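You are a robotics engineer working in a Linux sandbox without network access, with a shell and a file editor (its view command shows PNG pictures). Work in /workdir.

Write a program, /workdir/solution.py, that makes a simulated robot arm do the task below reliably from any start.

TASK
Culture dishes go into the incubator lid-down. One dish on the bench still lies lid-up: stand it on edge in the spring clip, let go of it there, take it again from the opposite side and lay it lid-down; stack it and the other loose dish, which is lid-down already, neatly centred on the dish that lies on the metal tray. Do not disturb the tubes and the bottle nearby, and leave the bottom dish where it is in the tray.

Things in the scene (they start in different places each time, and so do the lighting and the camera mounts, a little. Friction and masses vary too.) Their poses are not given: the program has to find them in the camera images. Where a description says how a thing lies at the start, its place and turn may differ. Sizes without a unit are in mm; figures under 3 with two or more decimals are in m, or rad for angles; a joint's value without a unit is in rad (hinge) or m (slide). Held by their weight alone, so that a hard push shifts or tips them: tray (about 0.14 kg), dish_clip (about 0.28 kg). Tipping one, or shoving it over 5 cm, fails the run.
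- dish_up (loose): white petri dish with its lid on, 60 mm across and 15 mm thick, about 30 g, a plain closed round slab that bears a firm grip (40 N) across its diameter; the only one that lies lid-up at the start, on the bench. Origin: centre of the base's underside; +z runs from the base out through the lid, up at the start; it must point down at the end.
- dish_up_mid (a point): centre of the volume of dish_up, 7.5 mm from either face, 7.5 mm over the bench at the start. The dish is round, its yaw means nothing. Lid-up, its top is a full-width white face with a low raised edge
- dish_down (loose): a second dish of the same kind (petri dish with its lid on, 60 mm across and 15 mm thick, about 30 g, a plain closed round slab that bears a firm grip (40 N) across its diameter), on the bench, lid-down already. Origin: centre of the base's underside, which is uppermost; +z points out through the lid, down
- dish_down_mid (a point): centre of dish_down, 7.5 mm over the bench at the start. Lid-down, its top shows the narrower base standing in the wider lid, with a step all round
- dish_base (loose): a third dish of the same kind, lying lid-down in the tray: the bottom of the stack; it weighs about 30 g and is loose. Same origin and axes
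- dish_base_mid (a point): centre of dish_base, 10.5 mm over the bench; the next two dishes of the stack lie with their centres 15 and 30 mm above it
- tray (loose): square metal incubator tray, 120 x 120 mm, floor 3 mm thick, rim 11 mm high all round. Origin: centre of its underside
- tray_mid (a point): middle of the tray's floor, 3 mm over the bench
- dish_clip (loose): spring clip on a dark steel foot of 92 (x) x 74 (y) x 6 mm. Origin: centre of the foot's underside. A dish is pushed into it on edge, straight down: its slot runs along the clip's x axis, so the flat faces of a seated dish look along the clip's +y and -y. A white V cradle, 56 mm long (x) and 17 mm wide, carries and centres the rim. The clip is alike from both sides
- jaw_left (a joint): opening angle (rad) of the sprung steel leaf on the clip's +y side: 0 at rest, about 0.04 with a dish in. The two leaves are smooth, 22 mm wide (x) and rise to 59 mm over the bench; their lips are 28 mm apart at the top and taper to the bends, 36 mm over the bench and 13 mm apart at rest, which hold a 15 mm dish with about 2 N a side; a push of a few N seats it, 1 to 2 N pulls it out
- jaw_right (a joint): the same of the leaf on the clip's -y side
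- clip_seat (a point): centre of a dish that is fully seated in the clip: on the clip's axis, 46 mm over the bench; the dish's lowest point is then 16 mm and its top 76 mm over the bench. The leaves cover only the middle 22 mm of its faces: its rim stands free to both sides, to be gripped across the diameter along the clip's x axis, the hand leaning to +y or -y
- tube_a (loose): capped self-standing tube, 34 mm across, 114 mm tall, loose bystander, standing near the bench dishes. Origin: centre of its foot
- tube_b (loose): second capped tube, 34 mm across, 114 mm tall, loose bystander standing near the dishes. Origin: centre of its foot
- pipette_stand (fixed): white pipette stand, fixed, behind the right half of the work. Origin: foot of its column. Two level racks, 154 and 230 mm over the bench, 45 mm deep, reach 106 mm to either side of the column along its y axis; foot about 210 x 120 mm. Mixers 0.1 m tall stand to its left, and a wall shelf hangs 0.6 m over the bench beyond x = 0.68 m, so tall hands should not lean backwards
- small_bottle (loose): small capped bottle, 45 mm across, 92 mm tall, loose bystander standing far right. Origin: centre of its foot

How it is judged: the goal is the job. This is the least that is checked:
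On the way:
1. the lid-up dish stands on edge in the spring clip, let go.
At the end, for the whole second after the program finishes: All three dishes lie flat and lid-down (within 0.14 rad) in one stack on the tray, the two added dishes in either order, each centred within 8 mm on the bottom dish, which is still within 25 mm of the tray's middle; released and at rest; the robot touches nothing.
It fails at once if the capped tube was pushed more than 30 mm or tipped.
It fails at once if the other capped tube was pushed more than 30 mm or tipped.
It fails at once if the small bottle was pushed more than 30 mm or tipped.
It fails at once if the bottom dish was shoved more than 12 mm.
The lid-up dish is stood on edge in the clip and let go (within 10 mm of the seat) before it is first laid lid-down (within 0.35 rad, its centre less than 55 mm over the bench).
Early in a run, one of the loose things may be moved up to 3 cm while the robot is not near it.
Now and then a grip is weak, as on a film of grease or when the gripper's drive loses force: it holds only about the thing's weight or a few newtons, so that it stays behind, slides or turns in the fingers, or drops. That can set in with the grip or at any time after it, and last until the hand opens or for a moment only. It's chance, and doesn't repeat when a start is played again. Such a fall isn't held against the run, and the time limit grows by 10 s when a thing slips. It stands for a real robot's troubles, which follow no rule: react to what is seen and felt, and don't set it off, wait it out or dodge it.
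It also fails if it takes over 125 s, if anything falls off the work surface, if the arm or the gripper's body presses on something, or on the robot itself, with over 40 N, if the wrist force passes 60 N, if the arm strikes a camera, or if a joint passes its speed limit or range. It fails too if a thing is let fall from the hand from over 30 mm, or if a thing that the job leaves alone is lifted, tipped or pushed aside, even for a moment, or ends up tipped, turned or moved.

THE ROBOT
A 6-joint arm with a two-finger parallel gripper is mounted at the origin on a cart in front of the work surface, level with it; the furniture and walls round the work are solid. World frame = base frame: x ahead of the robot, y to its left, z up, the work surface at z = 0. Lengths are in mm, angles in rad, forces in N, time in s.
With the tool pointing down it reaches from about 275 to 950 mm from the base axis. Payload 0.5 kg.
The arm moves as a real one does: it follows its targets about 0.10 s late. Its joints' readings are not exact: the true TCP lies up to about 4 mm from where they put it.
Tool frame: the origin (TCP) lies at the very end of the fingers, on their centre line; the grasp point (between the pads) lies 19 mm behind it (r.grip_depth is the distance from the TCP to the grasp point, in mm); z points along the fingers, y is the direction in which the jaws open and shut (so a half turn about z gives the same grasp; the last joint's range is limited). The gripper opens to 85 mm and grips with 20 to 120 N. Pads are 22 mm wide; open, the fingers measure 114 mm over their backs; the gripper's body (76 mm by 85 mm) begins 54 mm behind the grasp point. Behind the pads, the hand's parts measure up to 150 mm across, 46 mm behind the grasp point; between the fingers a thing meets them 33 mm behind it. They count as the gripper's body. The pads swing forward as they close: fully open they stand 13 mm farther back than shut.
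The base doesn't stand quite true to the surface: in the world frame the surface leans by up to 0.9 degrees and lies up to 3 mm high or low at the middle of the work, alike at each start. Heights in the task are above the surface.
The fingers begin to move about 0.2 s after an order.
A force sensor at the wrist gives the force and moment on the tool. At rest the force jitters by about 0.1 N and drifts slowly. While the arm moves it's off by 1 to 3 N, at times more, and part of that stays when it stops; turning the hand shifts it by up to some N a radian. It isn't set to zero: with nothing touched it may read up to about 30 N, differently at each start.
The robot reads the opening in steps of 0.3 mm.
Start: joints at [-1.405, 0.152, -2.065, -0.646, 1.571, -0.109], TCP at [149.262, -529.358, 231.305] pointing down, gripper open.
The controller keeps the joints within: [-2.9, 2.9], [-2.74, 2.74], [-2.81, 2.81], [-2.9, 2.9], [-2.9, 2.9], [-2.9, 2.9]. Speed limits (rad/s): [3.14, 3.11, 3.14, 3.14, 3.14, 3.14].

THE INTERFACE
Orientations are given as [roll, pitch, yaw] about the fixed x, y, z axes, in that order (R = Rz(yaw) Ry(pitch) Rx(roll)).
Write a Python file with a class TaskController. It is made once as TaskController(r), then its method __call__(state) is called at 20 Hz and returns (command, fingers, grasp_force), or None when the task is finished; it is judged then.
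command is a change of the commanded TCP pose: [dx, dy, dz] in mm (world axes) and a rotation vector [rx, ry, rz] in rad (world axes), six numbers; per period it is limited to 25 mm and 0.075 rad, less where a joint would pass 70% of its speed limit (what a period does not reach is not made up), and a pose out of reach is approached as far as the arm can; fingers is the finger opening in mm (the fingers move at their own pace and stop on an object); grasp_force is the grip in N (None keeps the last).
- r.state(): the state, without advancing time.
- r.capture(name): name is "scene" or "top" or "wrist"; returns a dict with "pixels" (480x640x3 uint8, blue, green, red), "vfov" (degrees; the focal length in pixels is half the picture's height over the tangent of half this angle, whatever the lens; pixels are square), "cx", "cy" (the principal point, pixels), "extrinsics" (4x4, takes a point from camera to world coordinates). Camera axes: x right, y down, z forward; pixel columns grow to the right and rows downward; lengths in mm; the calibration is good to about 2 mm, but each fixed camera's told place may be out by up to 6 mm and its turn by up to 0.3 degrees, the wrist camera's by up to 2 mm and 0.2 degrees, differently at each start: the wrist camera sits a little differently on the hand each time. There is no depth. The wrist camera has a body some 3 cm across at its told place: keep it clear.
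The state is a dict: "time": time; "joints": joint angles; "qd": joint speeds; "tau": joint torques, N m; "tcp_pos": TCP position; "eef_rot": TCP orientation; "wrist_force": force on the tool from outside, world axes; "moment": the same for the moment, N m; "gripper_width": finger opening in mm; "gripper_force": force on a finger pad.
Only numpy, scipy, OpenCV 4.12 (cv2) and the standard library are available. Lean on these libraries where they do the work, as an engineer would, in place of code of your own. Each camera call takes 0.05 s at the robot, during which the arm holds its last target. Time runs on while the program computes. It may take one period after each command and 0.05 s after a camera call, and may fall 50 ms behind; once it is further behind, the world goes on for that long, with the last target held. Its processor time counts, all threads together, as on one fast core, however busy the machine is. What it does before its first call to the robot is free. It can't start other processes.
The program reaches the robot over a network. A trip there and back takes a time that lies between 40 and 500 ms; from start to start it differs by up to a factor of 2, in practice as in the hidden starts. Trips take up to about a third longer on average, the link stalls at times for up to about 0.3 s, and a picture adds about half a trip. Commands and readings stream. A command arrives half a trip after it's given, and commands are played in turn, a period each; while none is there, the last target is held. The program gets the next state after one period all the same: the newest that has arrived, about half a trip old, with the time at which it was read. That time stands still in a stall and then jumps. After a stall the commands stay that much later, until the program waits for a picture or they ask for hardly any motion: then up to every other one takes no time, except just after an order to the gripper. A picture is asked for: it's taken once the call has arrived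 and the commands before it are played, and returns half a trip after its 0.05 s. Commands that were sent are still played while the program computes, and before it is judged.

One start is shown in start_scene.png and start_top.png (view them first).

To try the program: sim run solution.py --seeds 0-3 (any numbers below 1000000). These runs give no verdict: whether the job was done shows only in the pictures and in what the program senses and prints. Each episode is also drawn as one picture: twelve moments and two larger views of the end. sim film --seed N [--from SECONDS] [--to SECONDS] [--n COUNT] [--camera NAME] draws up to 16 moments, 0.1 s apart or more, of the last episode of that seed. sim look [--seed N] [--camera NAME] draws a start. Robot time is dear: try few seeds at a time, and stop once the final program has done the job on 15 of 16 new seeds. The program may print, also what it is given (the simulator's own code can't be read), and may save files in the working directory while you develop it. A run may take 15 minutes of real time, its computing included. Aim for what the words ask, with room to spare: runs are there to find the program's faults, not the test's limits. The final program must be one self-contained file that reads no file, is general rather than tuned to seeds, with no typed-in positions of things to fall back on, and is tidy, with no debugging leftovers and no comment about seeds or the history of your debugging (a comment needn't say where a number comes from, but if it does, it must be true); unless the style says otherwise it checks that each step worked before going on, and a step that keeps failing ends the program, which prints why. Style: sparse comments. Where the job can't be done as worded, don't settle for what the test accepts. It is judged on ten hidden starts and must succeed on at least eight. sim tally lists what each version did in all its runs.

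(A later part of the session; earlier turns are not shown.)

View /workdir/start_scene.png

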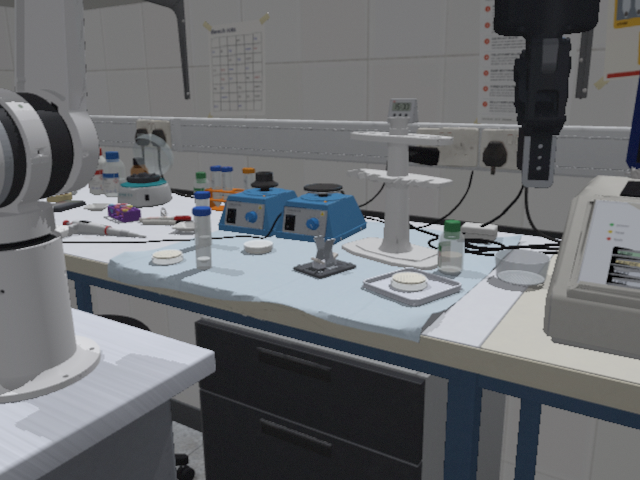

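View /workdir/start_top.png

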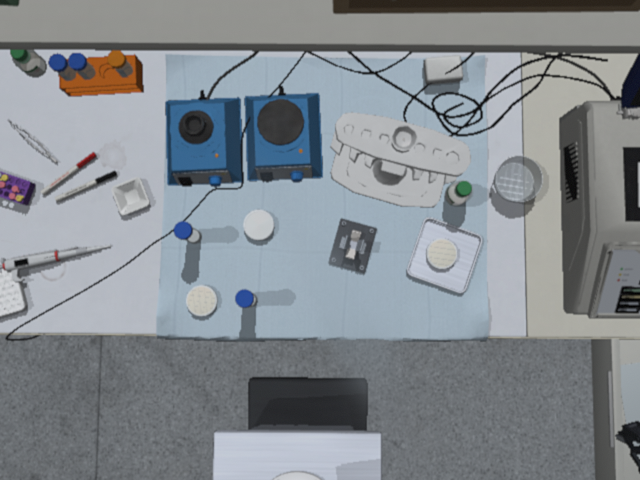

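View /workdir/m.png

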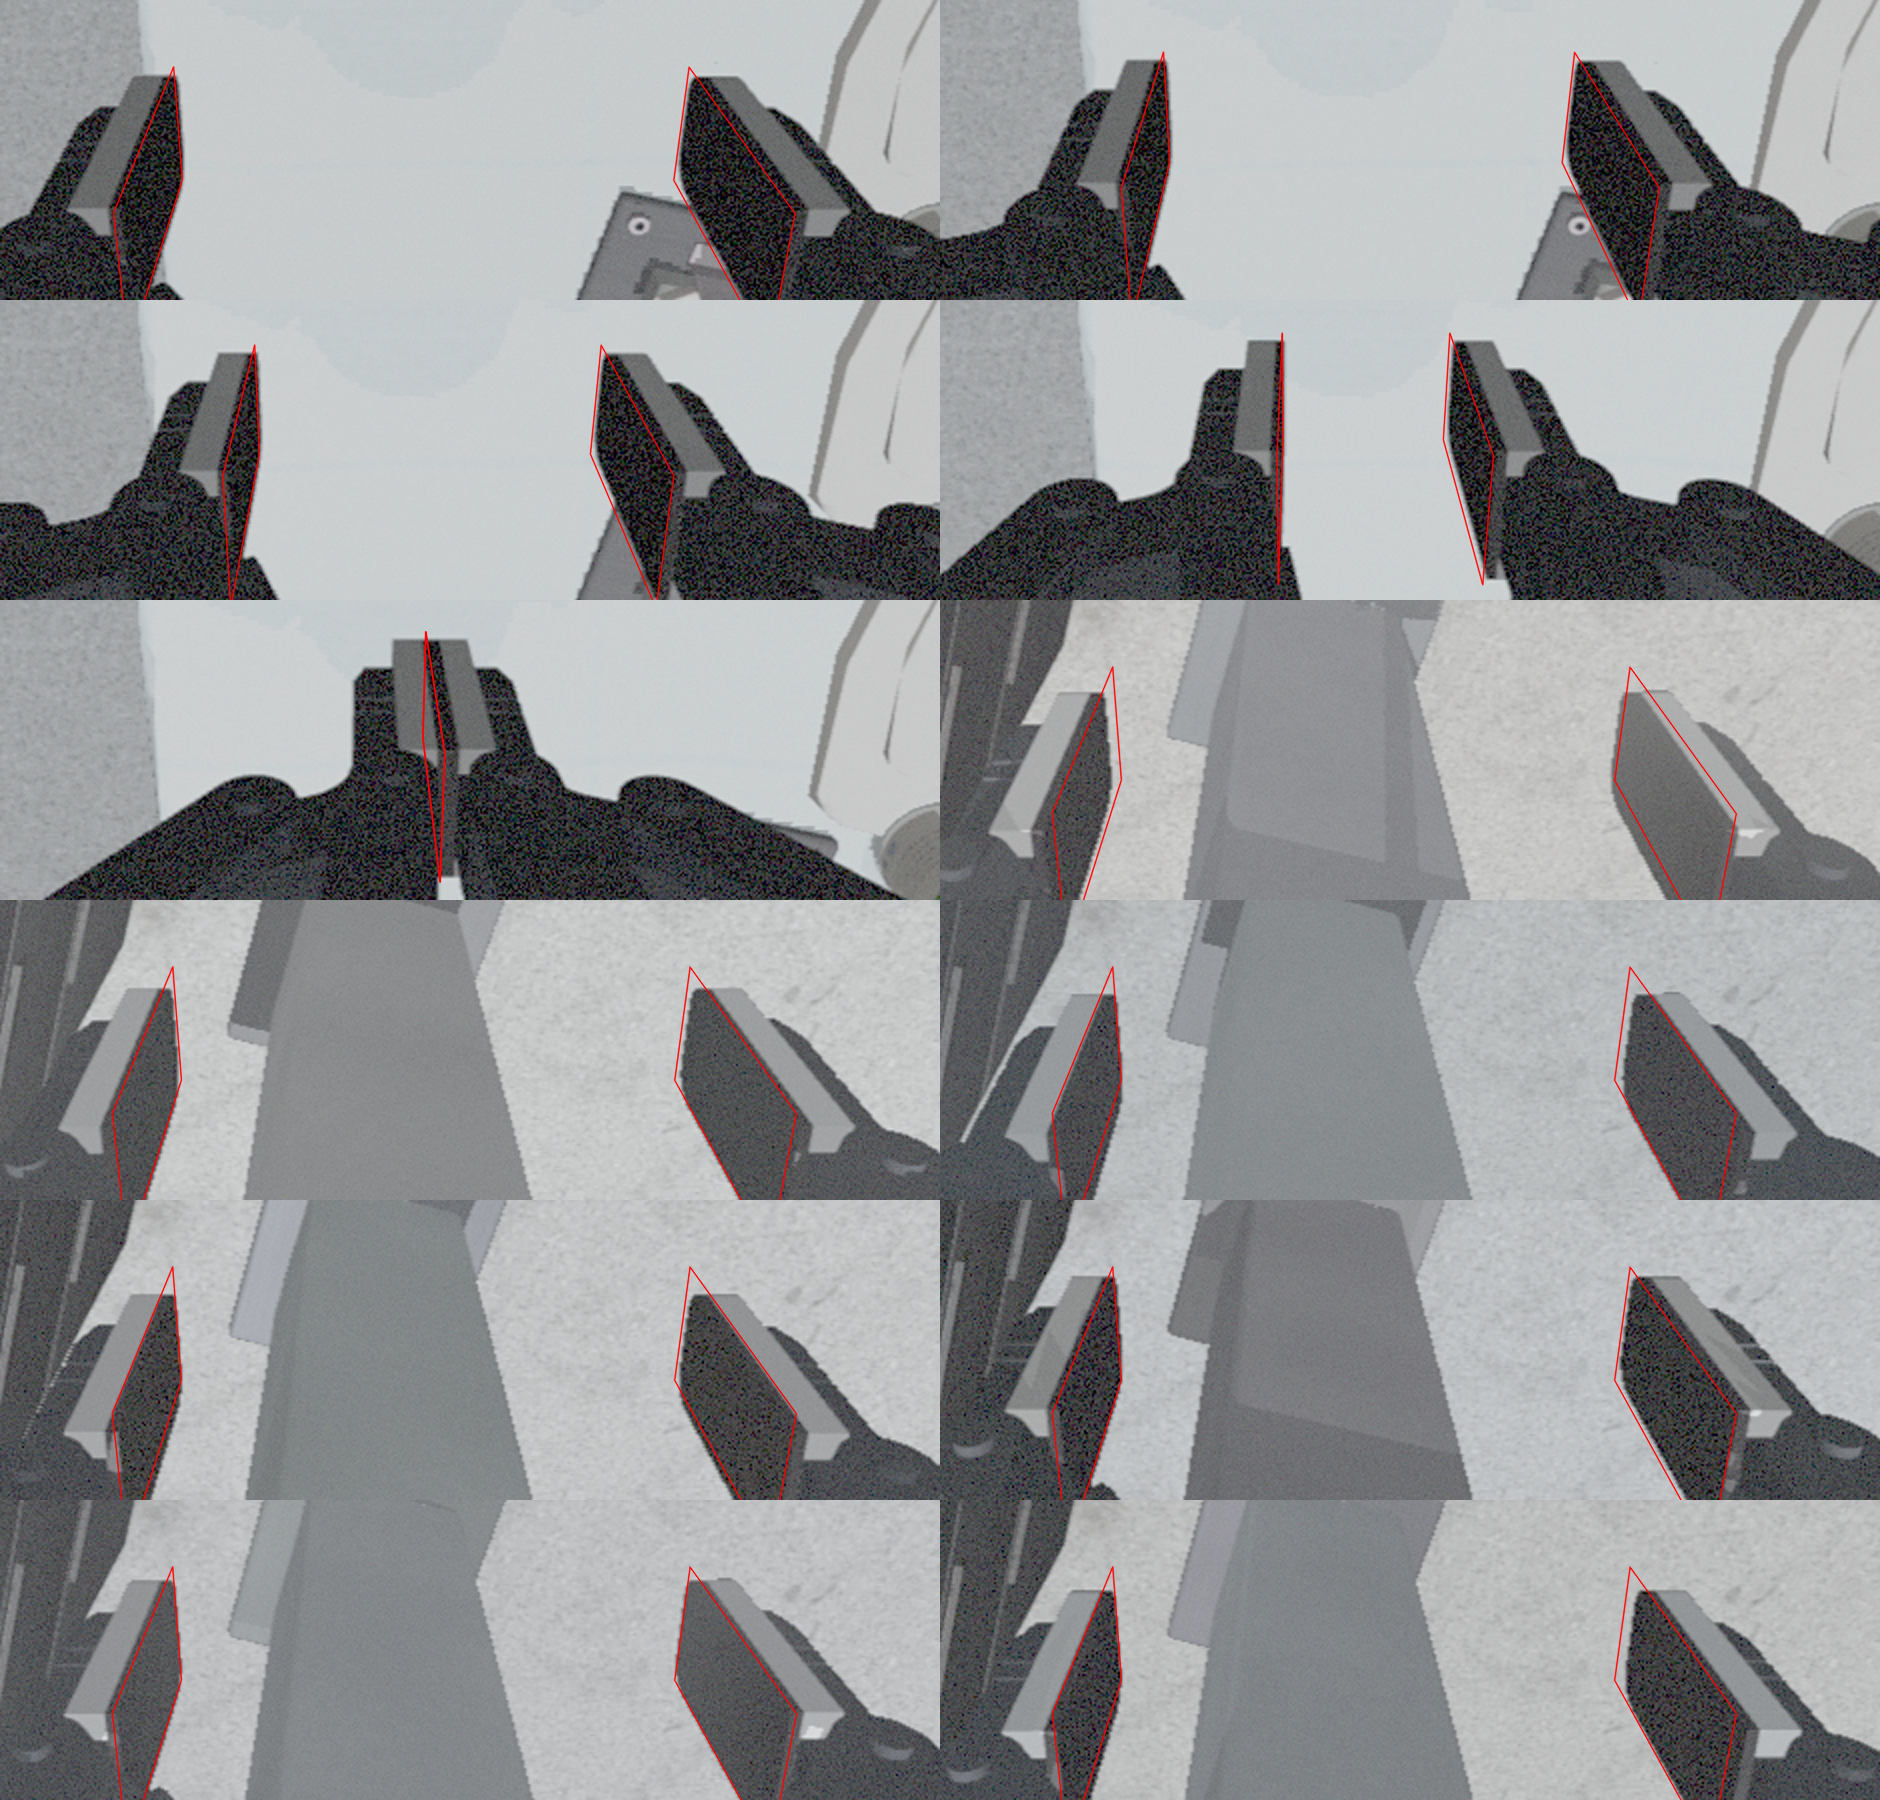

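```bash
cd /workdir; cat > p_vision.py <<'E'
"""Turn the lid-up dish over in the spring clip and stack both loose dishes on the one in the tray.

A hand pose is [x, y, z, yaw, lean]: the jaw axis stays level, and a positive lean puts the wrist
camera under the hand. The hand frame has x towards the camera and z from the TCP up the fingers.
A dish is its centre and its axis, which points out through the lid.
"""
from functools import cached_property
from itertools import product

import cv2
import numpy as np
from scipy.ndimage import gaussian_filter1d, maximum_filter, uniform_filter1d
from scipy.optimize import least_squares
from scipy.spatial.transform import Rotation

cv2.setNumThreads(1)

PI = np.pi
UP = np.array([0.0, 0.0, 1.0])
FLIP = np.diag([1.0, -1.0, -1.0])

RADIUS, HALF = 30.0, 7.5
BASE_RADIUS, STEP = 27.5, -3.0
SEAT = 46.0
WORK_X, WORK_Y = (340.0, 610.0), (-390.0, 310.0)


class Failure(Exception):
    """A step did not work."""


def unit(v):
    return v / np.maximum(np.linalg.norm(v, axis=-1, keepdims=True), 1e-9)


def wrap(a):
    return (a + PI) % (2 * PI) - PI


def frame(yaw, lean=0.0):
    yaw, lean = np.broadcast_arrays(yaw, lean)
    c, s, cl, sl = np.cos(yaw), np.sin(yaw), np.cos(lean), np.sin(lean)
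    rows = [c * cl, -s, c * sl, s * cl, c, s * sl, -sl, 0 * c, cl]
    return np.stack(rows, -1).reshape(yaw.shape + (3, 3))


def grid(*axes):
    return np.stack(np.meshgrid(*axes, indexing="ij"), -1).reshape(-1, len(axes)).astype(float)


def span(reach, step):
    n = int(reach / step)
    return np.arange(-n, n + 1) * step


# ---------------------------------------------------------------- edge models

def dish_edges(eye, n=48):
    """Points and tangents of the edges of a dish seen from eye, all in the dish's frame."""
    a = np.arange(n) * 2 * PI / n
    ring = np.c_[np.cos(a), np.sin(a), 0 * a]
    circles = [(RADIUS, HALF), (RADIUS, STEP), (BASE_RADIUS, -HALF)]
    points = [ring * r + UP * h for r, h in circles]
    tangents = [np.cross(UP, ring)] * len(circles)
    across = np.hypot(eye[0], eye[1])
    if across > 1.5 * abs(eye[2]):
        for side, h in product((-1, 1), np.linspace(STEP + 2, HALF - 2, 4)):
            b = np.arctan2(eye[1], eye[0]) + side * np.arccos(RADIUS / across)
            points.append([[RADIUS * np.cos(b), RADIUS * np.sin(b), h]])
            tangents.append([UP])
    points, tangents = np.vstack(points), np.vstack(tangents)
    ray = points[:, None] + unit(eye - points)[:, None] * np.geomspace(0.5, 50, 14)[:, None]
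    limit = np.where(ray[..., 2] > STEP + 0.01, RADIUS, BASE_RADIUS) - 0.02
    hidden = ((np.abs(ray[..., 2]) < HALF) & (np.hypot(ray[..., 0], ray[..., 1]) < limit)).any(1)
    return points[~hidden], tangents[~hidden]


def outline(half_x, half_y, top, eye=None, n=14):
    """Straight sides of a slab; those that face eye are taken at their foot."""
    points, tangents = [], []
    for k, side in product((0, 1), (-1, 1)):
        half = (half_x, half_y)
        p = np.zeros((n, 3))
        p[:, k] = side * half[k]
        p[:, 1 - k] = np.linspace(-1, 1, n) * (half[1 - k] - 9)
        p[:, 2] = 0 if eye is not None and side * eye[k] > half[k] else top
        points.append(p)
        tangents.append(np.tile(np.eye(3)[1 - k], (n, 1)))
    return np.vstack(points), np.vstack(tangents)


def clip_edges(eye):
    return outline(46, 37, 6, eye)


def tray_edges(eye):
    return outline(59, 59, 11)


class View:
    """One picture, with the means to find edge models in it."""

    def __init__(self, shot):
        self.pixels = shot["pixels"]
        self.focal = self.pixels.shape[0] / 2 / np.tan(np.radians(shot["vfov"]) / 2)
        self.middle = np.array([shot["cx"], shot["cy"]])
        pose = np.array(shot["extrinsics"], float)
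        self.rot, self.eye = pose[:3, :3], pose[:3, 3]
        self.usable = np.zeros(self.pixels.shape[:2], np.uint8)
        self.usable[3:-3, 3:-3] = 1

    def project(self, points):
        p = (points - self.eye) @ self.rot
        return self.focal * p[..., :2] / np.maximum(p[..., 2:], 1) + self.middle

    def on_plane(self, uv, z):
        ray = self.rot @ np.r_[(uv - self.middle) / self.focal, 1]
        return self.eye + ray * (z - self.eye[2]) / ray[2]

    def hide(self, points):
        cv2.fillConvexPoly(self.usable, cv2.convexHull(np.int32(self.project(points))), 0)

    def lookup(self, image, uv):
        h, w = self.usable.shape
        uv = (uv + 0.5).astype(int)
        return image[np.clip(uv[..., 1], 0, h - 1), np.clip(uv[..., 0], 0, w - 1)]

    @cached_property
    def tones(self):
        """Brightness and two colour differences, the latter boosted: white meets pale blue here."""
        mix = np.array([[0.33, 0.34, 0.33], [-0.8, 0, 0.8], [-0.4, 0.8, -0.4]], np.float32)
        return cv2.GaussianBlur(cv2.transform(self.pixels.astype(np.float32), mix), (0, 0), 0.9)

    @cached_property
    def field(self):
        """Edge normal as a doubled angle (a complex number), of a size that saturates at 1."""
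        gx, gy = (cv2.Sobel(self.tones, cv2.CV_32F, *d, scale=1 / 8) for d in ((1, 0), (0, 1)))
        total = np.ones((1, 3), np.float32)
        z = cv2.transform(gx * gx - gy * gy, total) + 2j * cv2.transform(gx * gy, total)
        size = np.abs(z)
        near = cv2.dilate(size, np.ones((5, 5), np.uint8))
        return z / (size + 1.5 + 0.15 * near) * self.usable

    def image_edges(self, points, tangents):
        uv = self.project(points)
        along = unit(self.project(points + 0.2 * tangents) - uv)
        return uv, along[..., ::-1] * [1, -1]

    def search(self, model, centres, rots):
        """Best match of the model over all centres and rotations: score, centre, rotation."""
        best = (-1.0, centres[0], rots[0])
        mean = centres.mean(0)
        for rot in rots:
            points, tangents = model((self.eye - mean) @ rot)
            points = points @ rot.T
            uv, normal = self.image_edges(points + mean, tangents @ rot.T)
            turn = ((normal[:, 0] - 1j * normal[:, 1]) ** 2).astype(np.complex64)
            uv = self.project(centres[:, None] + points)
            seen = self.lookup(self.usable, uv).sum(1)
            score = (self.lookup(self.field, uv) @ turn).real / np.maximum(seen, 0.6 * len(points))
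            k = score.argmax()
            if score[k] > best[0]:
                best = (score[k], centres[k], rot)
        return best

    def nearest_edges(self, uv, normal, reach):
        """Signed distance along each normal to the likeliest edge, and a weight for it."""
        steps = span(reach + 1, 0.5)
        along = normal[:, ::-1] * [1, -1]
        profile = 0
        for shift in (-2, 0, 2):
            at = ((uv + shift * along)[:, None] + steps[:, None] * normal[:, None]).astype(np.float32)
            profile = profile + cv2.remap(self.tones, at, None, cv2.INTER_LINEAR) / 3
        slope = np.linalg.norm(profile[:, 2:] - profile[:, :-2], axis=2)
        left, mid, right = slope[:, :-2], slope[:, 1:-1], slope[:, 2:]
        where = steps[2:-2] + 0.25 * (left - right) / np.minimum(left - 2 * mid + right, -1e-6)
        weight = ((mid > left) & (mid >= right) & (mid > 1.0)) * mid**2 / (mid**2 + 4)
        pick = np.arange(len(uv)), (weight * np.exp(-((steps[2:-2] / reach) ** 2))).argmax(1)
        weight = weight[pick] * self.lookup(self.usable, uv)
        return np.where(weight > 0, where[pick], 0), weight

    def refine(self, model, centre, rot, turn_axes=()):
        """Fit the centre, and turns about the given axes: share of edges matched, centre, rotation."""
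        axes = np.reshape(turn_axes, (-1, 3))
        for reach in (5, 4, 3, 2.5, 2):
            points, tangents = model((self.eye - centre) @ rot)
            points = points @ rot.T
            uv, normal = self.image_edges(points + centre, tangents @ rot.T)
            offset, weight = self.nearest_edges(uv, normal, reach)
            moves = list(np.eye(3)) + [np.cross(a, points) / RADIUS for a in axes]
            jac = np.stack([((self.project(points + centre + 0.1 * m) - uv) * normal).sum(1) * 10
                            for m in moves], 1)
            x = np.zeros(len(moves))
            for _ in range(4):
                w = weight / (1 + ((jac @ x - offset) / (0.25 * reach)) ** 2)
                x = np.linalg.solve(jac.T * w @ jac + 0.1 * np.eye(len(x)), jac.T * w @ offset)
            centre = centre + x[:3]
            rot = Rotation.from_rotvec(x[3:] @ axes / RADIUS).as_matrix() @ rot
        matched = (weight > 0.2) & (np.abs(jac @ x - offset) < 1)
        return matched.sum() / max(self.lookup(self.usable, uv).sum(), 0.5 * len(uv)), centre, rot

    def face_tone(self, centre, rot):
        disc = grid(span(18, 3), span(18, 3), [0])
        return np.median(self.lookup(self.tones, self.project(centre + disc @ rot.T)), 0)


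# ---------------------------------------------------------------- overhead survey

def find_caps(view, hues, height, radius):
    """Upright bystanders by the colour of their caps, as (x, y, radius, height)."""
    hsv = cv2.cvtColor(view.pixels, cv2.COLOR_BGR2HSV)
    mask = cv2.inRange(hsv, (hues[0], 85, 50), (hues[1], 255, 255))
    _, _, stats, middles = cv2.connectedComponentsWithStats(mask)
    cap = PI * (17 * view.focal / (view.eye[2] - height)) ** 2
    found = []
    for stat, uv in zip(stats[1:], middles[1:]):
        x, y, _ = view.on_plane(uv, height - 4)
        if 0.3 < stat[cv2.CC_STAT_AREA] / cap < 2 and 300 < x < 640 and abs(y) < 400:
            found.append((x, y, radius, height))
    return found


def work_grid(step, z):
    xs, ys = np.arange(*WORK_X, step), np.arange(*WORK_Y, step)
    return grid(xs, ys, [z]).reshape(len(xs), len(ys), 3)


def find_discs(view):
    """Centres of the pale discs of a dish's size, best first."""
    cells = work_grid(1.5, 2 * HALF)
    field = view.lookup(view.field, view.project(cells))
    x, y = np.meshgrid(span(36, 1.5), span(36, 1.5), indexing="ij")
    ring = np.exp(-(((np.hypot(x, y) - 29) / 1.5) ** 2))
    turn = np.exp(-2j * np.arctan2(*((np.dstack([x, y]) @ view.rot[:2, k]) for k in (1, 0))))
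    kernel = ring * turn / ring.sum()
    score = (cv2.filter2D(field.real.copy(), -1, kernel.real, borderType=cv2.BORDER_CONSTANT)
             - cv2.filter2D(field.imag.copy(), -1, kernel.imag, borderType=cv2.BORDER_CONSTANT))
    peaks = (score == maximum_filter(score, 13)) & (score > 0.25)
    bench = np.median(view.lookup(view.tones, view.project(cells[::8, ::8]))[..., 0])
    discs = [(s, c - HALF * UP) for s, c in zip(score[peaks], cells[peaks])
             if view.face_tone(c, np.eye(3))[0] > 0.6 * bench]
    return sorted(discs, key=lambda d: -d[0])


def find_clip(view):
    cells = work_grid(4, 6)
    darkness = cv2.blur(view.lookup(view.pixels, view.project(cells)).max(2).astype(np.float32), (17, 17))
    guess = cells[np.unravel_index(darkness.argmin(), darkness.shape)] * [1, 1, 0]
    return view.search(clip_edges, guess + grid(span(18, 2), span(18, 2), [0]), frame(span(PI / 2, 0.05)))


def find_tray(view, near):
    centres = near * [1, 1, 0] + grid(span(15, 3), span(15, 3), [0])
    return view.search(tray_edges, centres, frame(span(PI / 4, 0.06)))
E
cat > t1.py <<'E'
from p_vision import *
import pickle,glob,time
np.set_printoptions(precision=2,suppress=True,linewidth=150)
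for f in sorted(glob.glob('d/start_*')):
    t=time.time();v=View(pickle.load(open(f,'rb'))['top'])
    print(f,np.array(find_caps(v,(105,130),114,18)+find_caps(v,(50,85),92,23)).round().tolist())
    s,c,R=find_clip(v);print('  clip',round(s,2),c,np.arctan2(R[1,0],R[0,0]).round(2))
    for s,c in find_discs(v): print('  ',round(s,2),c,v.face_tone(c,np.eye(3)),'tray',round(find_tray(v,c)[0],2))
    print('  t',time.time()-t)
E
python3 t1.py
```

```text
d/start_179921907362.pkl [[620.0, 9.0, 18.0, 114.0], [610.0, 157.0, 18.0, 114.0], [563.0, 247.0, 18.0, 114.0], [407.0, 136.0, 18.0, 114.0], [615.0, -303.0, 23.0, 92.0]]
  clip 0.83 [ 494. -228.    0.] 0.0
   0.77 [475.  220.5   7.5] [203.17   6.88   2.78] tray 0.2
   0.76 [559.   69.    7.5] [182.14  13.27   3.66] tray 0.18
   0.7 [454.  -42.    7.5] [183.97  12.94   3.67] tray 0.68
   0.29 [503.5 -64.5   7.5] [174.11   1.24   4.24] tray 0.11
   0.25 [581.5 256.5   7.5] [143.66 -13.16   1.29] tray 0.21
   0.25 [482.5   0.    7.5] [173.2    1.3    4.19] tray 0.08
  t 0.13731789588928223
d/start_179921907397.pkl [[630.0, 227.0, 18.0, 114.0], [638.0, -37.0, 18.0, 114.0], [624.0, -2.0, 18.0, 114.0], [614.0, 145.0, 18.0, 114.0], [523.0, 201.0, 18.0, 114.0], [408.0, 68.0, 18.0, 114.0], [623.0, -319.0, 23.0, 92.0]]
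  clip 0.84 [ 474. -280.    0.] -0.15
   0.78 [433.  211.5   7.5] [189.87   1.91   0.64] tray 0.29
   0.77 [553.  126.    7.5] [214.59  -3.1   -0.41] tray 0.34
   0.55 [ 452.5 -112.5    7.5] [194.51   3.15   0.14] tray 0.7
   0.29 [ 475.  -280.5    7.5] [115.04  -3.16  -1.68] tray 0.24
   0.27 [ 496.  -145.5    7.5] [207.7   -8.16  -1.52] tray 0.11
   0.26 [487.  -76.5   7.5] [205.65  -8.51  -1.69] tray 0.08
   0.25 [ 473.5 -340.5    7.5] [180.91 -22.69   0.48] tray 0.12
   0.25 [401.5  67.5   7.5] [117.17 -25.43  -3.67] tray 0.23
  t 0.1576995849609375
d/start_179921907479.pkl [[627.0, 3.0, 18.0, 114.0], [618.0, 151.0, 18.0, 114.0], [578.0, 199.0, 18.0, 114.0], [391.0, 143.0, 18.0, 114.0], [604.0, -322.0, 23.0, 92.0]]
  clip 0.85 [450. -80.   0.] 0.2
   0.78 [490.   91.5   7.5] [213.36  -1.25   1.15] tray 0.08
   0.76 [413.5 220.5   7.5] [188.6    5.12   2.29] tray 0.18
   0.56 [ 511.  -226.5    7.5] [182.5    4.97   2.16] tray 0.71
   0.38 [ 608.5 -327.     7.5] [127.62  -0.41   3.46] tray 0.19
   0.3 [449.5 -73.5   7.5] [142.43  -3.12  -0.65] tray 0.29
   0.28 [ 466.  -252.     7.5] [199.1   -1.38  -1.31] tray 0.1
  t 0.136552095413208
d/start_179921907504.pkl [[628.0, 4.0, 18.0, 114.0], [619.0, 152.0, 18.0, 114.0], [559.0, 150.0, 18.0, 114.0], [376.0, 80.0, 18.0, 114.0], [630.0, -317.0, 23.0, 92.0]]
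  clip 0.83 [462. -50.   0.] -0.25
   0.77 [499.  225.    7.5] [211.01   2.74   0.  ] tray 0.21
   0.74 [526.   70.5   7.5] [199.32  15.43   2.19] tray 0.1
   0.72 [ 499.  -220.5    7.5] [198.27  14.98   3.19] tray 0.68
   0.3 [ 368.5 -339.     7.5] [191.91 -18.97   2.58] tray 0.11
   0.26 [464.5 -42.    7.5] [109.43  -1.62  -0.5 ] tray 0.28
   0.26 [574.  178.5   7.5] [133.74 -40.7   -5.6 ] tray 0.17
  t 0.13506841659545898
d/start_179921907751.pkl [[622.0, 2.0, 18.0, 114.0], [613.0, 149.0, 18.0, 114.0], [506.0, 223.0, 18.0, 114.0], [382.0, 95.0, 18.0, 114.0]]
  clip 0.84 [ 524. -290.    0.] -0.25
   0.72 [440.5 181.5   7.5] [165.95   6.58  -0.26] tray 0.17
   0.71 [491.5 -75.    7.5] [166.73   6.61  -0.28] tray 0.65
   0.52 [527.5 151.5   7.5] [183.93  -1.31  -1.33] tray 0.23
   0.28 [502.  241.5   7.5] [132.56 -10.31  -2.16] tray 0.09
   0.26 [ 524.5 -295.5    7.5] [113.51  -1.88  -2.4 ] tray 0.25
   0.26 [ 445.  -108.     7.5] [190.18  -3.68  -1.97] tray 0.11
   0.25 [395.5 100.5   7.5] [112.48 -18.    -2.69] tray 0.21
  t 0.14808416366577148
d/start_179921907805.pkl [[618.0, 3.0, 18.0, 114.0], [610.0, 150.0, 18.0, 114.0], [550.0, 169.0, 18.0, 114.0], [384.0, 140.0, 18.0, 114.0], [552.0, -309.0, 23.0, 92.0]]
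  clip 0.85 [508. -94.   0.] -0.2
   0.71 [491.5 102.    7.5] [164.36   7.73   1.29] tray 0.11
   0.67 [ 452.5 -205.5    7.5] [164.83   7.69   0.71] tray 0.7
   0.61 [ 556.  -312.     7.5] [125.62  -4.7    2.24] tray 0.27
   0.58 [445.  183.    7.5] [181.86   0.06  -0.25] tray 0.24
   0.36 [373.  145.5   7.5] [119.23 -13.89  -1.46] tray 0.28
   0.33 [397.  147.    7.5] [131.65 -19.74   0.09] tray 0.29
   0.33 [ 409.  -237.     7.5] [187.99  -2.25  -0.87] tray 0.1
   0.32 [550.  189.    7.5] [124.24 -32.57  -6.57] tray 0.3
   0.25 [ 575.5 -115.5    7.5] [186.71  -5.67   0.8 ] tray 0.1
   0.25 [508.  -99.    7.5] [133.78  -3.58  -1.06] tray 0.31
  t 0.17570853233337402
d/start_179921907890.pkl [[624.0, -0.0, 18.0, 114.0], [614.0, 147.0, 18.0, 114.0], [535.0, 234.0, 18.0, 114.0], [398.0, 90.0, 18.0, 114.0], [576.0, -323.0, 23.0, 92.0]]
  clip 0.86 [480. -36.   0.] 0.0
   0.68 [505.  150.    7.5] [156.04   8.23   0.13] tray 0.12
   0.64 [ 424.  -273.     7.5] [155.86   8.67  -0.16] tray 0.72
   0.59 [422.5 160.5   7.5] [168.61   2.47  -1.89] tray 0.19
   0.46 [ 574.  -328.5    7.5] [110.56  -4.39   0.93] tray 0.15
   0.38 [388.   99.    7.5] [111.39 -27.91  -5.84] tray 0.22
   0.29 [ 470.5 -244.5    7.5] [173.22   0.07  -2.15] tray 0.14
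   0.29 [410.5 100.5   7.5] [115.67 -38.56  -7.62] tray 0.13
   0.26 [584.5 234.    7.5] [170.05  -6.46   0.97] tray 0.21
   0.25 [481.  -33.    7.5] [125.31  -4.01  -2.3 ] tray 0.24
  t 0.16373610496520996
d/start_179921907957.pkl [[626.0, 3.0, 18.0, 114.0], [616.0, 151.0, 18.0, 114.0], [569.0, 236.0, 18.0, 114.0], [387.0, 77.0, 18.0, 114.0], [631.0, -317.0, 23.0, 92.0]]
  clip 0.84 [ 496. -288.    0.] 0.15
   0.76 [412.  205.5   7.5] [147.93   5.53   0.11] tray 0.21
   0.76 [506.5 147.    7.5] [170.07   1.73  -0.71] tray 0.13
   0.73 [ 433.  -117.     7.5] [148.15   5.99  -0.05] tray 0.73
   0.28 [376.   85.5   7.5] [100.53 -41.06  -7.44] tray 0.24
   0.25 [406.  -76.5   7.5] [177.91   0.68  -1.29] tray 0.19
  t 0.12639403343200684
d/start_179921908120.pkl [[622.0, 1.0, 18.0, 114.0], [613.0, 148.0, 18.0, 114.0], [494.0, 98.0, 18.0, 114.0], [369.0, 87.0, 18.0, 114.0], [564.0, -318.0, 23.0, 92.0]]
  clip 0.85 [462. -86.   0.] -0.05
   0.71 [428.5 210.    7.5] [164.6    4.57  -0.18] tray 0.17
   0.69 [ 424.  -244.5    7.5] [164.66   4.56  -0.19] tray 0.58
   0.54 [511.  172.5   7.5] [184.98  -3.7   -1.31] tray 0.22
   0.48 [ 565.  -324.     7.5] [124.34  -1.01   2.12] tray 0.16
   0.25 [461.5 -91.5   7.5] [140.13  -0.8   -0.57] tray 0.28
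  t 0.12300300598144531
d/start_179921908239.pkl [[630.0, 4.0, 18.0, 114.0], [620.0, 152.0, 18.0, 114.0], [562.0, 211.0, 18.0, 114.0], [379.0, 144.0, 18.0, 114.0], [623.0, -293.0, 23.0, 92.0]]
  clip 0.84 [ 516. -282.    0.] 0.15
   0.74 [490.  157.5   7.5] [188.19   3.13  -0.7 ] tray 0.12
   0.72 [568.   87.    7.5] [169.    10.09   0.78] tray 0.15
   0.69 [475.  -55.5   7.5] [169.83  10.09   1.09] tray 0.69
   0.29 [ 517.  -282.     7.5] [118.31  -3.02  -0.52] tray 0.32
   0.26 [589.  237.    7.5] [146.2  -40.44  -4.72] tray 0.17
  t 0.1213083267211914
```

```bash
cd /workdir; cat > p_task.py <<'E'


# ---------------------------------------------------------------- reach and clearance

def solve_arm(poses):
    """Joint angles and the centres of the two wrist housings for hand poses (N x 5)."""
    upper, fore, link, side, shoulder, tool = 436.74, 409.65, 153.6, 59.96, 259.58, 213.35
    hand = frame(poses[:, 3], poses[:, 4])
    outer = poses[:, :3] + tool * hand[:, :, 2]
    q1 = np.arctan2(outer[:, 1], outer[:, 0]) - np.arcsin(side / np.maximum(np.hypot(*outer.T[:2]), side))
    local = frame(poses[:, 3] - q1, poses[:, 4])
    q5 = np.arccos(local[:, 1, 2])
    pitch = np.arctan2(local[:, 2, 2], -local[:, 0, 2])
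    bent = frame(0.0, pitch)
    across = bent[:, :, 0] * np.cos(q5)[:, None] + bent[:, :, 1] * np.sin(q5)[:, None]
    q6 = np.arctan2(-(local[:, :, 0] * across).sum(1), (local[:, :, 0] * bent[:, :, 2]).sum(1))
    inner = outer - link * frame(q1, pitch)[:, :, 2]
    u, v = inner[:, 0] * np.cos(q1) + inner[:, 1] * np.sin(q1), inner[:, 2] - shoulder
    q3 = -np.arccos(np.clip((u * u + v * v - upper**2 - fore**2) / (2 * upper * fore), -1, 1))
    q2 = np.arctan2(u, v) + np.arctan2(fore * np.sin(q3), upper + fore * np.cos(q3))
    return np.c_[q1, q2, q3, pitch - q2 + q3, q5, q6], outer, inner


def clearance(poses, posts, held=None):
    """Smallest gap to the posts (x, y, radius, height) and furniture for each pose; -99 out of reach."""
    q, outer, inner = solve_arm(poses)
    balls = HAND_BALLS
    if held is not None:
        rim = np.vstack([22 * frame(np.arange(8) * PI / 4)[:, :, 0], np.zeros(3)])
        balls = np.vstack([balls, np.c_[held.centre + rim @ held.rot.T, np.full(len(rim), 9)]])
    at = poses[:, None, :3] + balls[:, :3] @ frame(poses[:, 3], poses[:, 4]).transpose(0, 2, 1)
    at = np.concatenate([at, np.stack([outer, (outer + inner) / 2, inner], 1)], 1)
    size = np.r_[balls[:, 3], 42, 42, 55]
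    gap = np.where(size > 20, at[..., 2], 999)
    for x, y, radius, height in posts:
        out = np.hypot(at[..., 0] - x, at[..., 1] - y) - radius
        gap = np.minimum(gap, np.hypot(np.maximum(out, 0), np.maximum(at[..., 2] - height, 0)))
    for low, high in KEEP_OUT:
        gap = np.minimum(gap, np.linalg.norm(at - np.clip(at, low, high), axis=2))
    in_reach = (q[:, 2] > -2.68) & (np.abs(q[:, 4] - PI / 2) < 1.15) & (np.abs(q[:, 5]) < 2.65)
    return np.where(in_reach, (gap - size).min(1), -99)


def timed_path(waypoints, speed=SPEED):
    """One pose per period through the waypoints, with rounded corners."""
    poses = [waypoints[0]] * 7
    for a, b in zip(waypoints, waypoints[1:]):
        q = np.unwrap(solve_arm(np.linspace(a, b, 11))[0], axis=0)
        seconds = max(np.linalg.norm((b - a)[:3]) / speed, np.linalg.norm((b - a)[3:]) / TURN_SPEED,
                      10 * np.abs(np.diff(q, axis=0)).max() / JOINT_SPEED)
        poses.extend(np.linspace(a, b, int(np.ceil(seconds / PERIOD)) + 1)[1:])
    poses = np.array(poses + [waypoints[-1]] * 6)
    for width in (7, 5):
        poses = uniform_filter1d(poses, width, axis=0, mode="nearest")
    return poses[2:]


def raised(pose, by):
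    return pose + [0, 0, by, 0, 0]


def at_height(pose, z):
    return raised(pose, max(z - pose[2], 0))


class Dish:
    """Centre and rotation of a dish, in the world or in the hand frame."""

    def __init__(self, centre, rot):
        self.centre, self.rot = np.array(centre, float), rot

    @property
    def axis(self):
        return self.rot[:, 2]

    @property
    def pitch(self):
        return np.arctan2(self.axis[0], self.axis[2])

    @property
    def tilt(self):
        return np.arccos(min(abs(self.axis[2]), 1))

    def in_hand(self, pose):
        hand = frame(*pose[3:])
        return Dish((self.centre - pose[:3]) @ hand, hand.T @ self.rot)

    def in_world(self, pose):
        hand = frame(*pose[3:])
        return Dish(pose[:3] + hand @ self.centre, hand @ self.rot)


def hand_pose(centre, offset, yaw, lean):
    """The pose that brings a point of the hand frame to centre."""
    return np.r_[centre - frame(yaw, lean) @ offset, yaw, lean]


def grasp_offset(slant):
    """Dish centre in the hand frame when the hand stands at slant to the near face's normal.

    The leading corner of the pads lies on the dish's axis, just short of the far face.
    """
    corner = np.array([PAD_HALF * np.sign(slant), 0, PAD_BACK])
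    return corner + (HALF - PAD_GAP) * frame(0.0, -slant)[:, 2]


# ---------------------------------------------------------------- the job

class TaskController:
    def __init__(self, r):
        self.r = r
        self.sync()
        self.opening = OPEN
        self.held = None
        self.loose, self.bystanders = [], []
        self.clip = self.clipped = self.top = None
        self.stacked, self.stack_error = 0, np.zeros(3)
        self.been_in_clip = False
        self.steps = self.job()

    def __call__(self, state):
        self.state = state
        command = next(self.steps, None)
        return None if command is None else (command, self.opening, GRIP)

    def job(self):
        for attempt in range(ATTEMPTS):
            try:
                if attempt:
                    yield from self.withdraw()
                self.survey()
                for _ in range(8):
                    yield from self.next_move()
                    if self.stacked == 2:
                        print(f"Stack finished after {self.state['time']:.0f} s.")
                        return
            except Failure as why:
                print(f"At {self.state['time']:.0f} s: {why}")
        print("Giving up: the steps keep failing.")

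    def next_move(self):
        if self.clipped is not None:
            to_clip = not (yield from self.take_from_clip())
        elif self.loose:
            to_clip = yield from self.take_loose()
        else:
            raise Failure("a dish is missing")
        yield from self.put_in_clip() if to_clip else self.put_on_stack()

    # ---- motion

    def sync(self):
        self.state = self.r.state()
        self.rot = Rotation.from_euler("xyz", self.state["eef_rot"]).as_matrix() @ FLIP
        yaw = np.arctan2(-self.rot[0, 1], self.rot[1, 1])
        self.pose = np.r_[self.state["tcp_pos"], yaw, np.arctan2(-self.rot[2, 0], self.rot[2, 2])]

    def step(self, pose):
        rot = frame(*pose[3:])
        command = np.r_[pose[:3] - self.pose[:3], Rotation.from_matrix(rot @ self.rot.T).as_rotvec()]
        self.pose, self.rot = pose, rot
        yield command
        if self.held is not None and self.state["gripper_width"] < 2 * RADIUS - 4:
            raise Failure("the dish slipped out of the fingers")

    def wait(self, seconds):
        for _ in range(round(seconds / PERIOD)):
            yield from self.step(self.pose)

    def settle(self):
        for _ in range(30):
            yield from self.step(self.pose)
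            near = np.linalg.norm(self.state["tcp_pos"] - self.pose[:3]) < 1.5
            if near and np.abs(self.state["qd"]).max() < 0.01:
                return

    def move(self, *waypoints, speed=SPEED):
        for pose in timed_path([self.pose, *waypoints], speed):
            yield from self.step(pose)

    def posts(self, without=None):
        """Everything loose as upright cylinders, but for what stands at the point without."""
        posts = [(*d.centre[:2], RADIUS, d.centre[2] + HALF) for d in self.loose]
        posts.append((*self.top.centre[:2], RADIUS, self.top.centre[2] + HALF))
        posts.append((*self.clip[0][:2], RADIUS, 59 if self.clipped is None else SEAT + RADIUS))
        if without is not None:
            posts = [p for p in posts if np.hypot(*(without[:2] - p[:2])) > 25]
        return posts + self.bystanders

    def travel(self, goal):
        """Go to goal by the lowest path that is clear."""
        posts = self.posts()
        wanted = min(20, clearance(np.array([self.pose, goal]), posts, self.held).min() - 1)
        options = []
        for z in (0, 100, 125, 150, 180, 220):
            via = [at_height(self.pose, z), at_height(goal, z), goal]
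            gap = clearance(timed_path([self.pose, *via])[::2], posts, self.held).min()
            options.append((gap, via))
            if gap >= wanted:
                break
        gap, via = max(options, key=lambda o: o[0])
        if gap < min(wanted, 0) - 3:
            raise Failure("no clear path")
        yield from self.move(*via)

    def roomiest(self, poses, centre, cost=0, yaw=None):
        """The pose with most room to come down on centre; among roomy ones, the least turn from yaw."""
        poses, posts = np.array(poses), self.posts(without=centre)
        gap = np.min([clearance(raised(poses, z), posts) for z in (0, 25, 50, 90)], 0)
        turn = np.abs(poses[:, 3] - (self.pose[3] if yaw is None else yaw))
        k = (np.minimum(gap, 28) - 3 * turn - cost).argmax()
        if gap[k] < -5:
            raise Failure("no room for the hand")
        return poses[k]

    def press(self, goal, force):
        """Come down to goal, the last part slowly and on until the wrist feels force."""
        yield from self.move(raised(goal, 22))
        yield from self.settle()
        rest = self.state["wrist_force"][2]
        for pose in timed_path([self.pose, raised(goal, 2.5)], 25):
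            yield from self.step(pose)
            if self.state["wrist_force"][2] - rest > 12:
                break
        else:
            while self.pose[2] > goal[2] - 2 and self.state["wrist_force"][2] - rest < force:
                yield from self.step(raised(self.pose, -CREEP * PERIOD))
        if self.state["wrist_force"][2] - rest > force:
            yield from self.step(raised(self.pose, self.state["tcp_pos"][2] - self.pose[2]))
        yield from self.wait(0.15)

    def grip(self, dish, pose):
        yield from self.move(raised(pose, 25), pose, speed=90)
        yield from self.wait(0.1)
        self.opening = SHUT
        firm = 0
        for _ in range(50):
            yield from self.step(self.pose)
            firm = firm + 1 if self.state["gripper_width"] < 2 * RADIUS + 3 else 0
            if firm >= 5:
                break
        if abs(self.state["gripper_width"] - 2 * RADIUS) > 3:
            raise Failure("the fingers missed the dish")
        self.held = dish.in_hand(pose)

    def release(self):
        self.held, self.opening = None, OPEN
        for _ in range(50):
            yield from self.step(self.pose)
            if self.state["gripper_width"] > 2 * RADIUS + 6:
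                return
        raise Failure("the fingers do not open")

    def withdraw(self):
        """Leave the overhead camera a free view."""
        if self.top is None:
            return
        yield from self.release()
        yield from self.move(at_height(self.pose, 140))
        yield from self.travel(PARK)

    # ---- looking

    def look(self):
        yield from self.wait(0.2)
        view = View(self.r.capture("wrist"))
        self.sync()
        width = self.state["gripper_width"]
        back = np.interp(width, [0, 30, 60, 70, 85], [0, 0.6, PAD_BACK, 7.8, 13])
        for side in (-1, 1):
            finger = grid([-13, 13], [side * (width / 2 - 1), side * (width / 2 + 14)], [back - 1, 75])
            view.hide(self.pose[:3] + finger @ self.rot.T)
        view.usable[455:] = 0
        return view

    def note_bystanders(self, view):
        for cap in find_caps(view, (105, 130), 114, 18) + find_caps(view, (50, 85), 92, 23):
            self.bystanders = [b for b in self.bystanders if np.hypot(b[0] - cap[0], b[1] - cap[1]) > 40]
            self.bystanders.append(cap)

    def survey(self):
        view = View(self.r.capture("top"))
        self.note_bystanders(view)
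        score, *self.clip = find_clip(view)
        if score < 0.4:
            raise Failure("the clip is not in sight")
        others = np.array([b[:2] for b in self.bystanders] + [self.clip[0][:2]])
        discs = [c for s, c in find_discs(view) if np.linalg.norm(others - c[:2], axis=1).min() > 30]
        if self.top is None:
            in_tray = [find_tray(view, c)[0] for c in discs]
            if len(discs) < 3 or max(in_tray) < 0.4:
                raise Failure("the dishes and the tray are not all in sight")
            self.top = Dish(discs[np.argmax(in_tray)] + 3 * UP, FLIP)
        discs = [c for c in discs if np.hypot(*(c - self.top.centre)[:2]) > 15][: 2 - self.stacked]
        discs.sort(key=lambda c: view.face_tone(c, FLIP)[0])
        self.loose = [Dish(c, np.eye(3)) for c in discs]
        self.clipped = None

    def fit(self, view, model, centre, rots, reach, turn_axes=()):
        step = 1.7 * np.linalg.norm(centre - view.eye) / view.focal
        centres = centre + grid(span(reach, step), span(reach, step), span(4, 4))
        _, centre, rot = view.search(model, centres, rots)
        return view.refine(model, centre, rot, turn_axes)

    def see_dish(self, view, dish, reach, rots=None):
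        score, *found = max((self.fit(view, dish_edges, dish.centre, [rot], reach)
                             for rot in rots or [dish.rot]), key=lambda f: f[0])
        if score < 0.3:
            raise Failure("a dish is not where it was")
        return Dish(*found)

    def see_clip(self, view):
        centre, rot = self.clip
        score, *found = self.fit(view, clip_edges, centre, frame(span(0.04, 0.02)) @ rot, 12, [UP])
        if score < 0.3:
            raise Failure("the clip is not where it was")
        self.clip = found

    def see_held(self, view):
        centres = Dish(self.held.centre + grid(span(4, 0.7), span(2, 0.7), span(4, 2)), self.held.rot)
        rots = self.rot @ frame(0.0, self.held.pitch + span(0.1, 0.05))
        _, centre, rot = view.search(dish_edges, self.pose[:3] + centres.centre @ self.rot.T, rots)
        score, centre, rot = view.refine(dish_edges, centre, rot, [self.rot[:, 1]])

    # ---- steps

    def plan_grasp(self, dish, to_clip):
        slant = -SLANT if to_clip else 0.0
        poses = [hand_pose(dish.centre, grasp_offset(slant), yaw, slant) for yaw in YAWS]
        return self.roomiest(poses, dish.centre)

    def take_loose(self):
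        dish = self.loose[0]
        to_clip = len(self.loose) == 1
        dish.rot = np.eye(3) if to_clip else FLIP
        yield from self.travel(at_height(self.plan_grasp(dish, to_clip), 140))
        view = yield from self.look()
        self.note_bystanders(View(self.r.capture("top")))
        dish = self.loose[0] = self.see_dish(view, dish, 36)
        pose = self.plan_grasp(dish, to_clip)
        yield from self.travel(raised(pose, HOVER))
        dish = self.see_dish((yield from self.look()), dish, 6)
        del self.loose[0]
        pose = hand_pose(dish.centre, grasp_offset(pose[4]), *pose[3:])
        yield from self.grip(dish, pose)
        yield from self.move(raised(pose, 20), speed=90)
        yield from self.look()
        return to_clip

    def clip_poses(self, offset, lean):
        centre, rot = self.clip
        yaw = np.arctan2(rot[1, 0], rot[0, 0])
        return [hand_pose(centre + SEAT * UP, offset, wrap(yaw + s * PI / 2), lean) for s in (-1, 1)]

    def put_in_clip(self):
        pose = self.roomiest(self.clip_poses(self.held.centre, SLANT), self.clip[0])
        yield from self.travel(raised(pose, 58))
        view = yield from self.look()
        self.see_clip(view)
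        pose = min(self.clip_poses(self.held.centre, SLANT), key=lambda p: abs(p[3] - pose[3]))
        yield from self.move(raised(pose, 52))
        yield from self.press(pose, 6)
        self.clipped = self.held.in_world(self.pose)
        yield from self.release()
        yield from self.look()
        yield from self.move(raised(self.pose, HOVER))
        self.been_in_clip = True

    def take_from_clip(self):
        dish = self.clipped
        pose = hand_pose(dish.centre, grasp_offset(SLANT), self.pose[3], -SLANT)
        yield from self.travel(raised(pose, HOVER))
        view = yield from self.look()
        self.see_clip(view)
        dish = self.see_dish(view, dish, 5)
        pose = hand_pose(dish.centre, grasp_offset(SLANT), pose[3], -SLANT)
        yield from self.grip(dish, pose)
        self.clipped = None
        yield from self.move(raised(pose, 55), speed=70)
        yield from self.look()
        return True

    def put_on_stack(self):
        lean = wrap(PI - self.held.pitch)
        above = self.top.centre + 2 * HALF * UP
        pose = self.roomiest([hand_pose(above, self.held.centre, yaw, lean) for yaw in YAWS], above)
        hover = raised(pose, HOVER)
        if lean < 0.4:
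            hover[:3] -= 55 * frame(pose[3])[:, 0]
        yield from self.travel(hover)
        view = yield from self.look()
        self.top = self.see_dish(view, self.top, 14)
        above = self.top.centre + 2 * HALF * UP
        pose = hand_pose(above, self.held.centre, pose[3], lean)
        yield from self.move(raised(pose, 30))
        yield from self.press(pose, 2.5)
        yield from self.release()
        yield from self.move(raised(pose, 30), hover)
        self.top = self.see_dish((yield from self.look()), Dish(above, FLIP), 8)
        self.stacked += 1
E
python3 - <<'E'
s=open('p_vision.py').read()
s=s.replace('''

class Failure''','''
PERIOD = 0.05
SPEED, TURN_SPEED, JOINT_SPEED, CREEP = 280.0, 1.2, 1.7, 3.5
OPEN, SHUT, GRIP = 76.0, 40.0, 40.0
PAD_HALF, PAD_BACK, PAD_GAP = 11.0, 5.2, 3.5
SLANT = PI / 4
HOVER = 48.0
ATTEMPTS = 5
YAWS = np.radians(np.arange(-170, 171, 5))
PARK = np.array([270.0, -340.0, 200.0, -0.9, 0.0])
# Low and high corners of the zones that the fixed furniture behind and beside the work takes up.
KEEP_OUT = [((615, -330, 0), (900, -40, 330)), ((618, -40, 0), (900, 400, 110)),
            ((560, -460, 0), (900, -350, 60)), ((330, -900, 0), (900, -495, 230))]
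HAND_BALLS = np.array(
    [(0, s * y, z, r) for s in (-1, 1) for y, z, r in ((43, 18, 12), (45, 36, 14), (55, 65, 20), (42, 92, 20))]
    + [(0, 0, z, 44) for z in (105, 135, 170)] + [(82, 12, 143, 24), (55, 12, 143, 22)], float)


class Failure''').replace('(score > 0.25)','(score > 0.36)')
open('p_vision.py','w').write(s)
E
cat > hooks.py <<'E'

import pickle as _pk, time as _tm, os as _os
_T=TaskController; _ref=View.refine; _FITS=[]
def _refine(self,model,c,rot,ax=()):
    out=_ref(self,model,c,rot,ax); _FITS.append((_R.n-1,model.__name__,out)); return out
View.refine=_refine
class _R:
    n=0
    def __init__(s,r,o): s.r=r; s.o=o; s.pics=[]
    def state(s): return s.r.state()
    def capture(s,n):
        c=s.r.capture(n); d=dict(c); h=getattr(s.o,'held',None)
        d.update(name=n,st=s.r.state(),pose=s.o.pose.copy(),held=None if h is None else (h.centre,h.rot),where=_where(s.o)); s.pics.append(d); _R.n+=1; return c
def _where(o):
    g=getattr(o,'steps',None); out=[]
    import sys
    f=sys._getframe()
    while f: out.append(f.f_code.co_name); f=f.f_back
    return '/'.join(n for n in out[::-1] if n in vars(_T) and n[0]!='_')
class TaskController(_T):
    def __init__(s,r):
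        s.log=[]; _T.__init__(s,_R(r,s))
    def __call__(s,st):
        try: out=_T.__call__(s,st)
        except Exception:
            import traceback; traceback.print_exc(); print(traceback.format_exc()); out=None
        g=s.steps; w=[]
        while g is not None and hasattr(g,'gi_code'): w.append(g.gi_code.co_name); g=g.gi_yieldfrom
        s.log.append((st,s.pose.copy(),s.opening,'/'.join(w[2:-1])))
        if out is None or (st['time']>122 and len(s.log)%60==0):
            if not hasattr(s,'fn'): s.fn='d/run_%d_%d.pkl'%(_tm.time(),abs(s.r.pics[0]['extrinsics'][0][3])*100%1000); print(s.fn)
            _pk.dump((s.log,s.r.pics,_FITS),open(s.fn,'wb'))
        return out
E
cat > mk.sh <<'E'
cat p_vision.py p_task.py > solution.py; cat solution.py hooks.py > dev.py
E
sh mk.sh; python3 - <<'E'
from solution import *
import pickle,glob
log,pics=pickle.load(open(sorted(glob.glob('d/probe_*'))[0],'rb'))
for c in pics[3::4]:
    st=c['st'];R=Rotation.from_euler("xyz", st["eef_rot"]).as_matrix() @ FLIP
    pose=np.r_[st['tcp_pos'],np.arctan2(-R[0,1],R[1,1]),np.arctan2(-R[2,0],R[2,2])]
    print((solve_arm(pose[None])[0]-st['joints']).round(3),clearance(pose[None],[]))
print(timed_path([np.r_[400.,0,100,0,0],np.r_[400.,0,110,0,0]])[:,2])
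E
```

```text
[[-0.  0.  0.  0.  0. -0.]] [132.86307642]
[[ 0.  0.  0.  0. -0.  0.]] [125.35660136]
[[ 0.  0.  0.  0. -0.  0.]] [119.93020499]
[[ 0.  0.  0.  0. -0.  0.]] [139.91497675]
[[-0. -0.  0.  0.  0. -0.]] [143.74772507]
[100.28571429 100.85714286 101.71428571 102.85714286 104.28571429
 105.71428571 107.14285714 108.28571429 109.14285714 109.71428571
 110.         110.        ]
```

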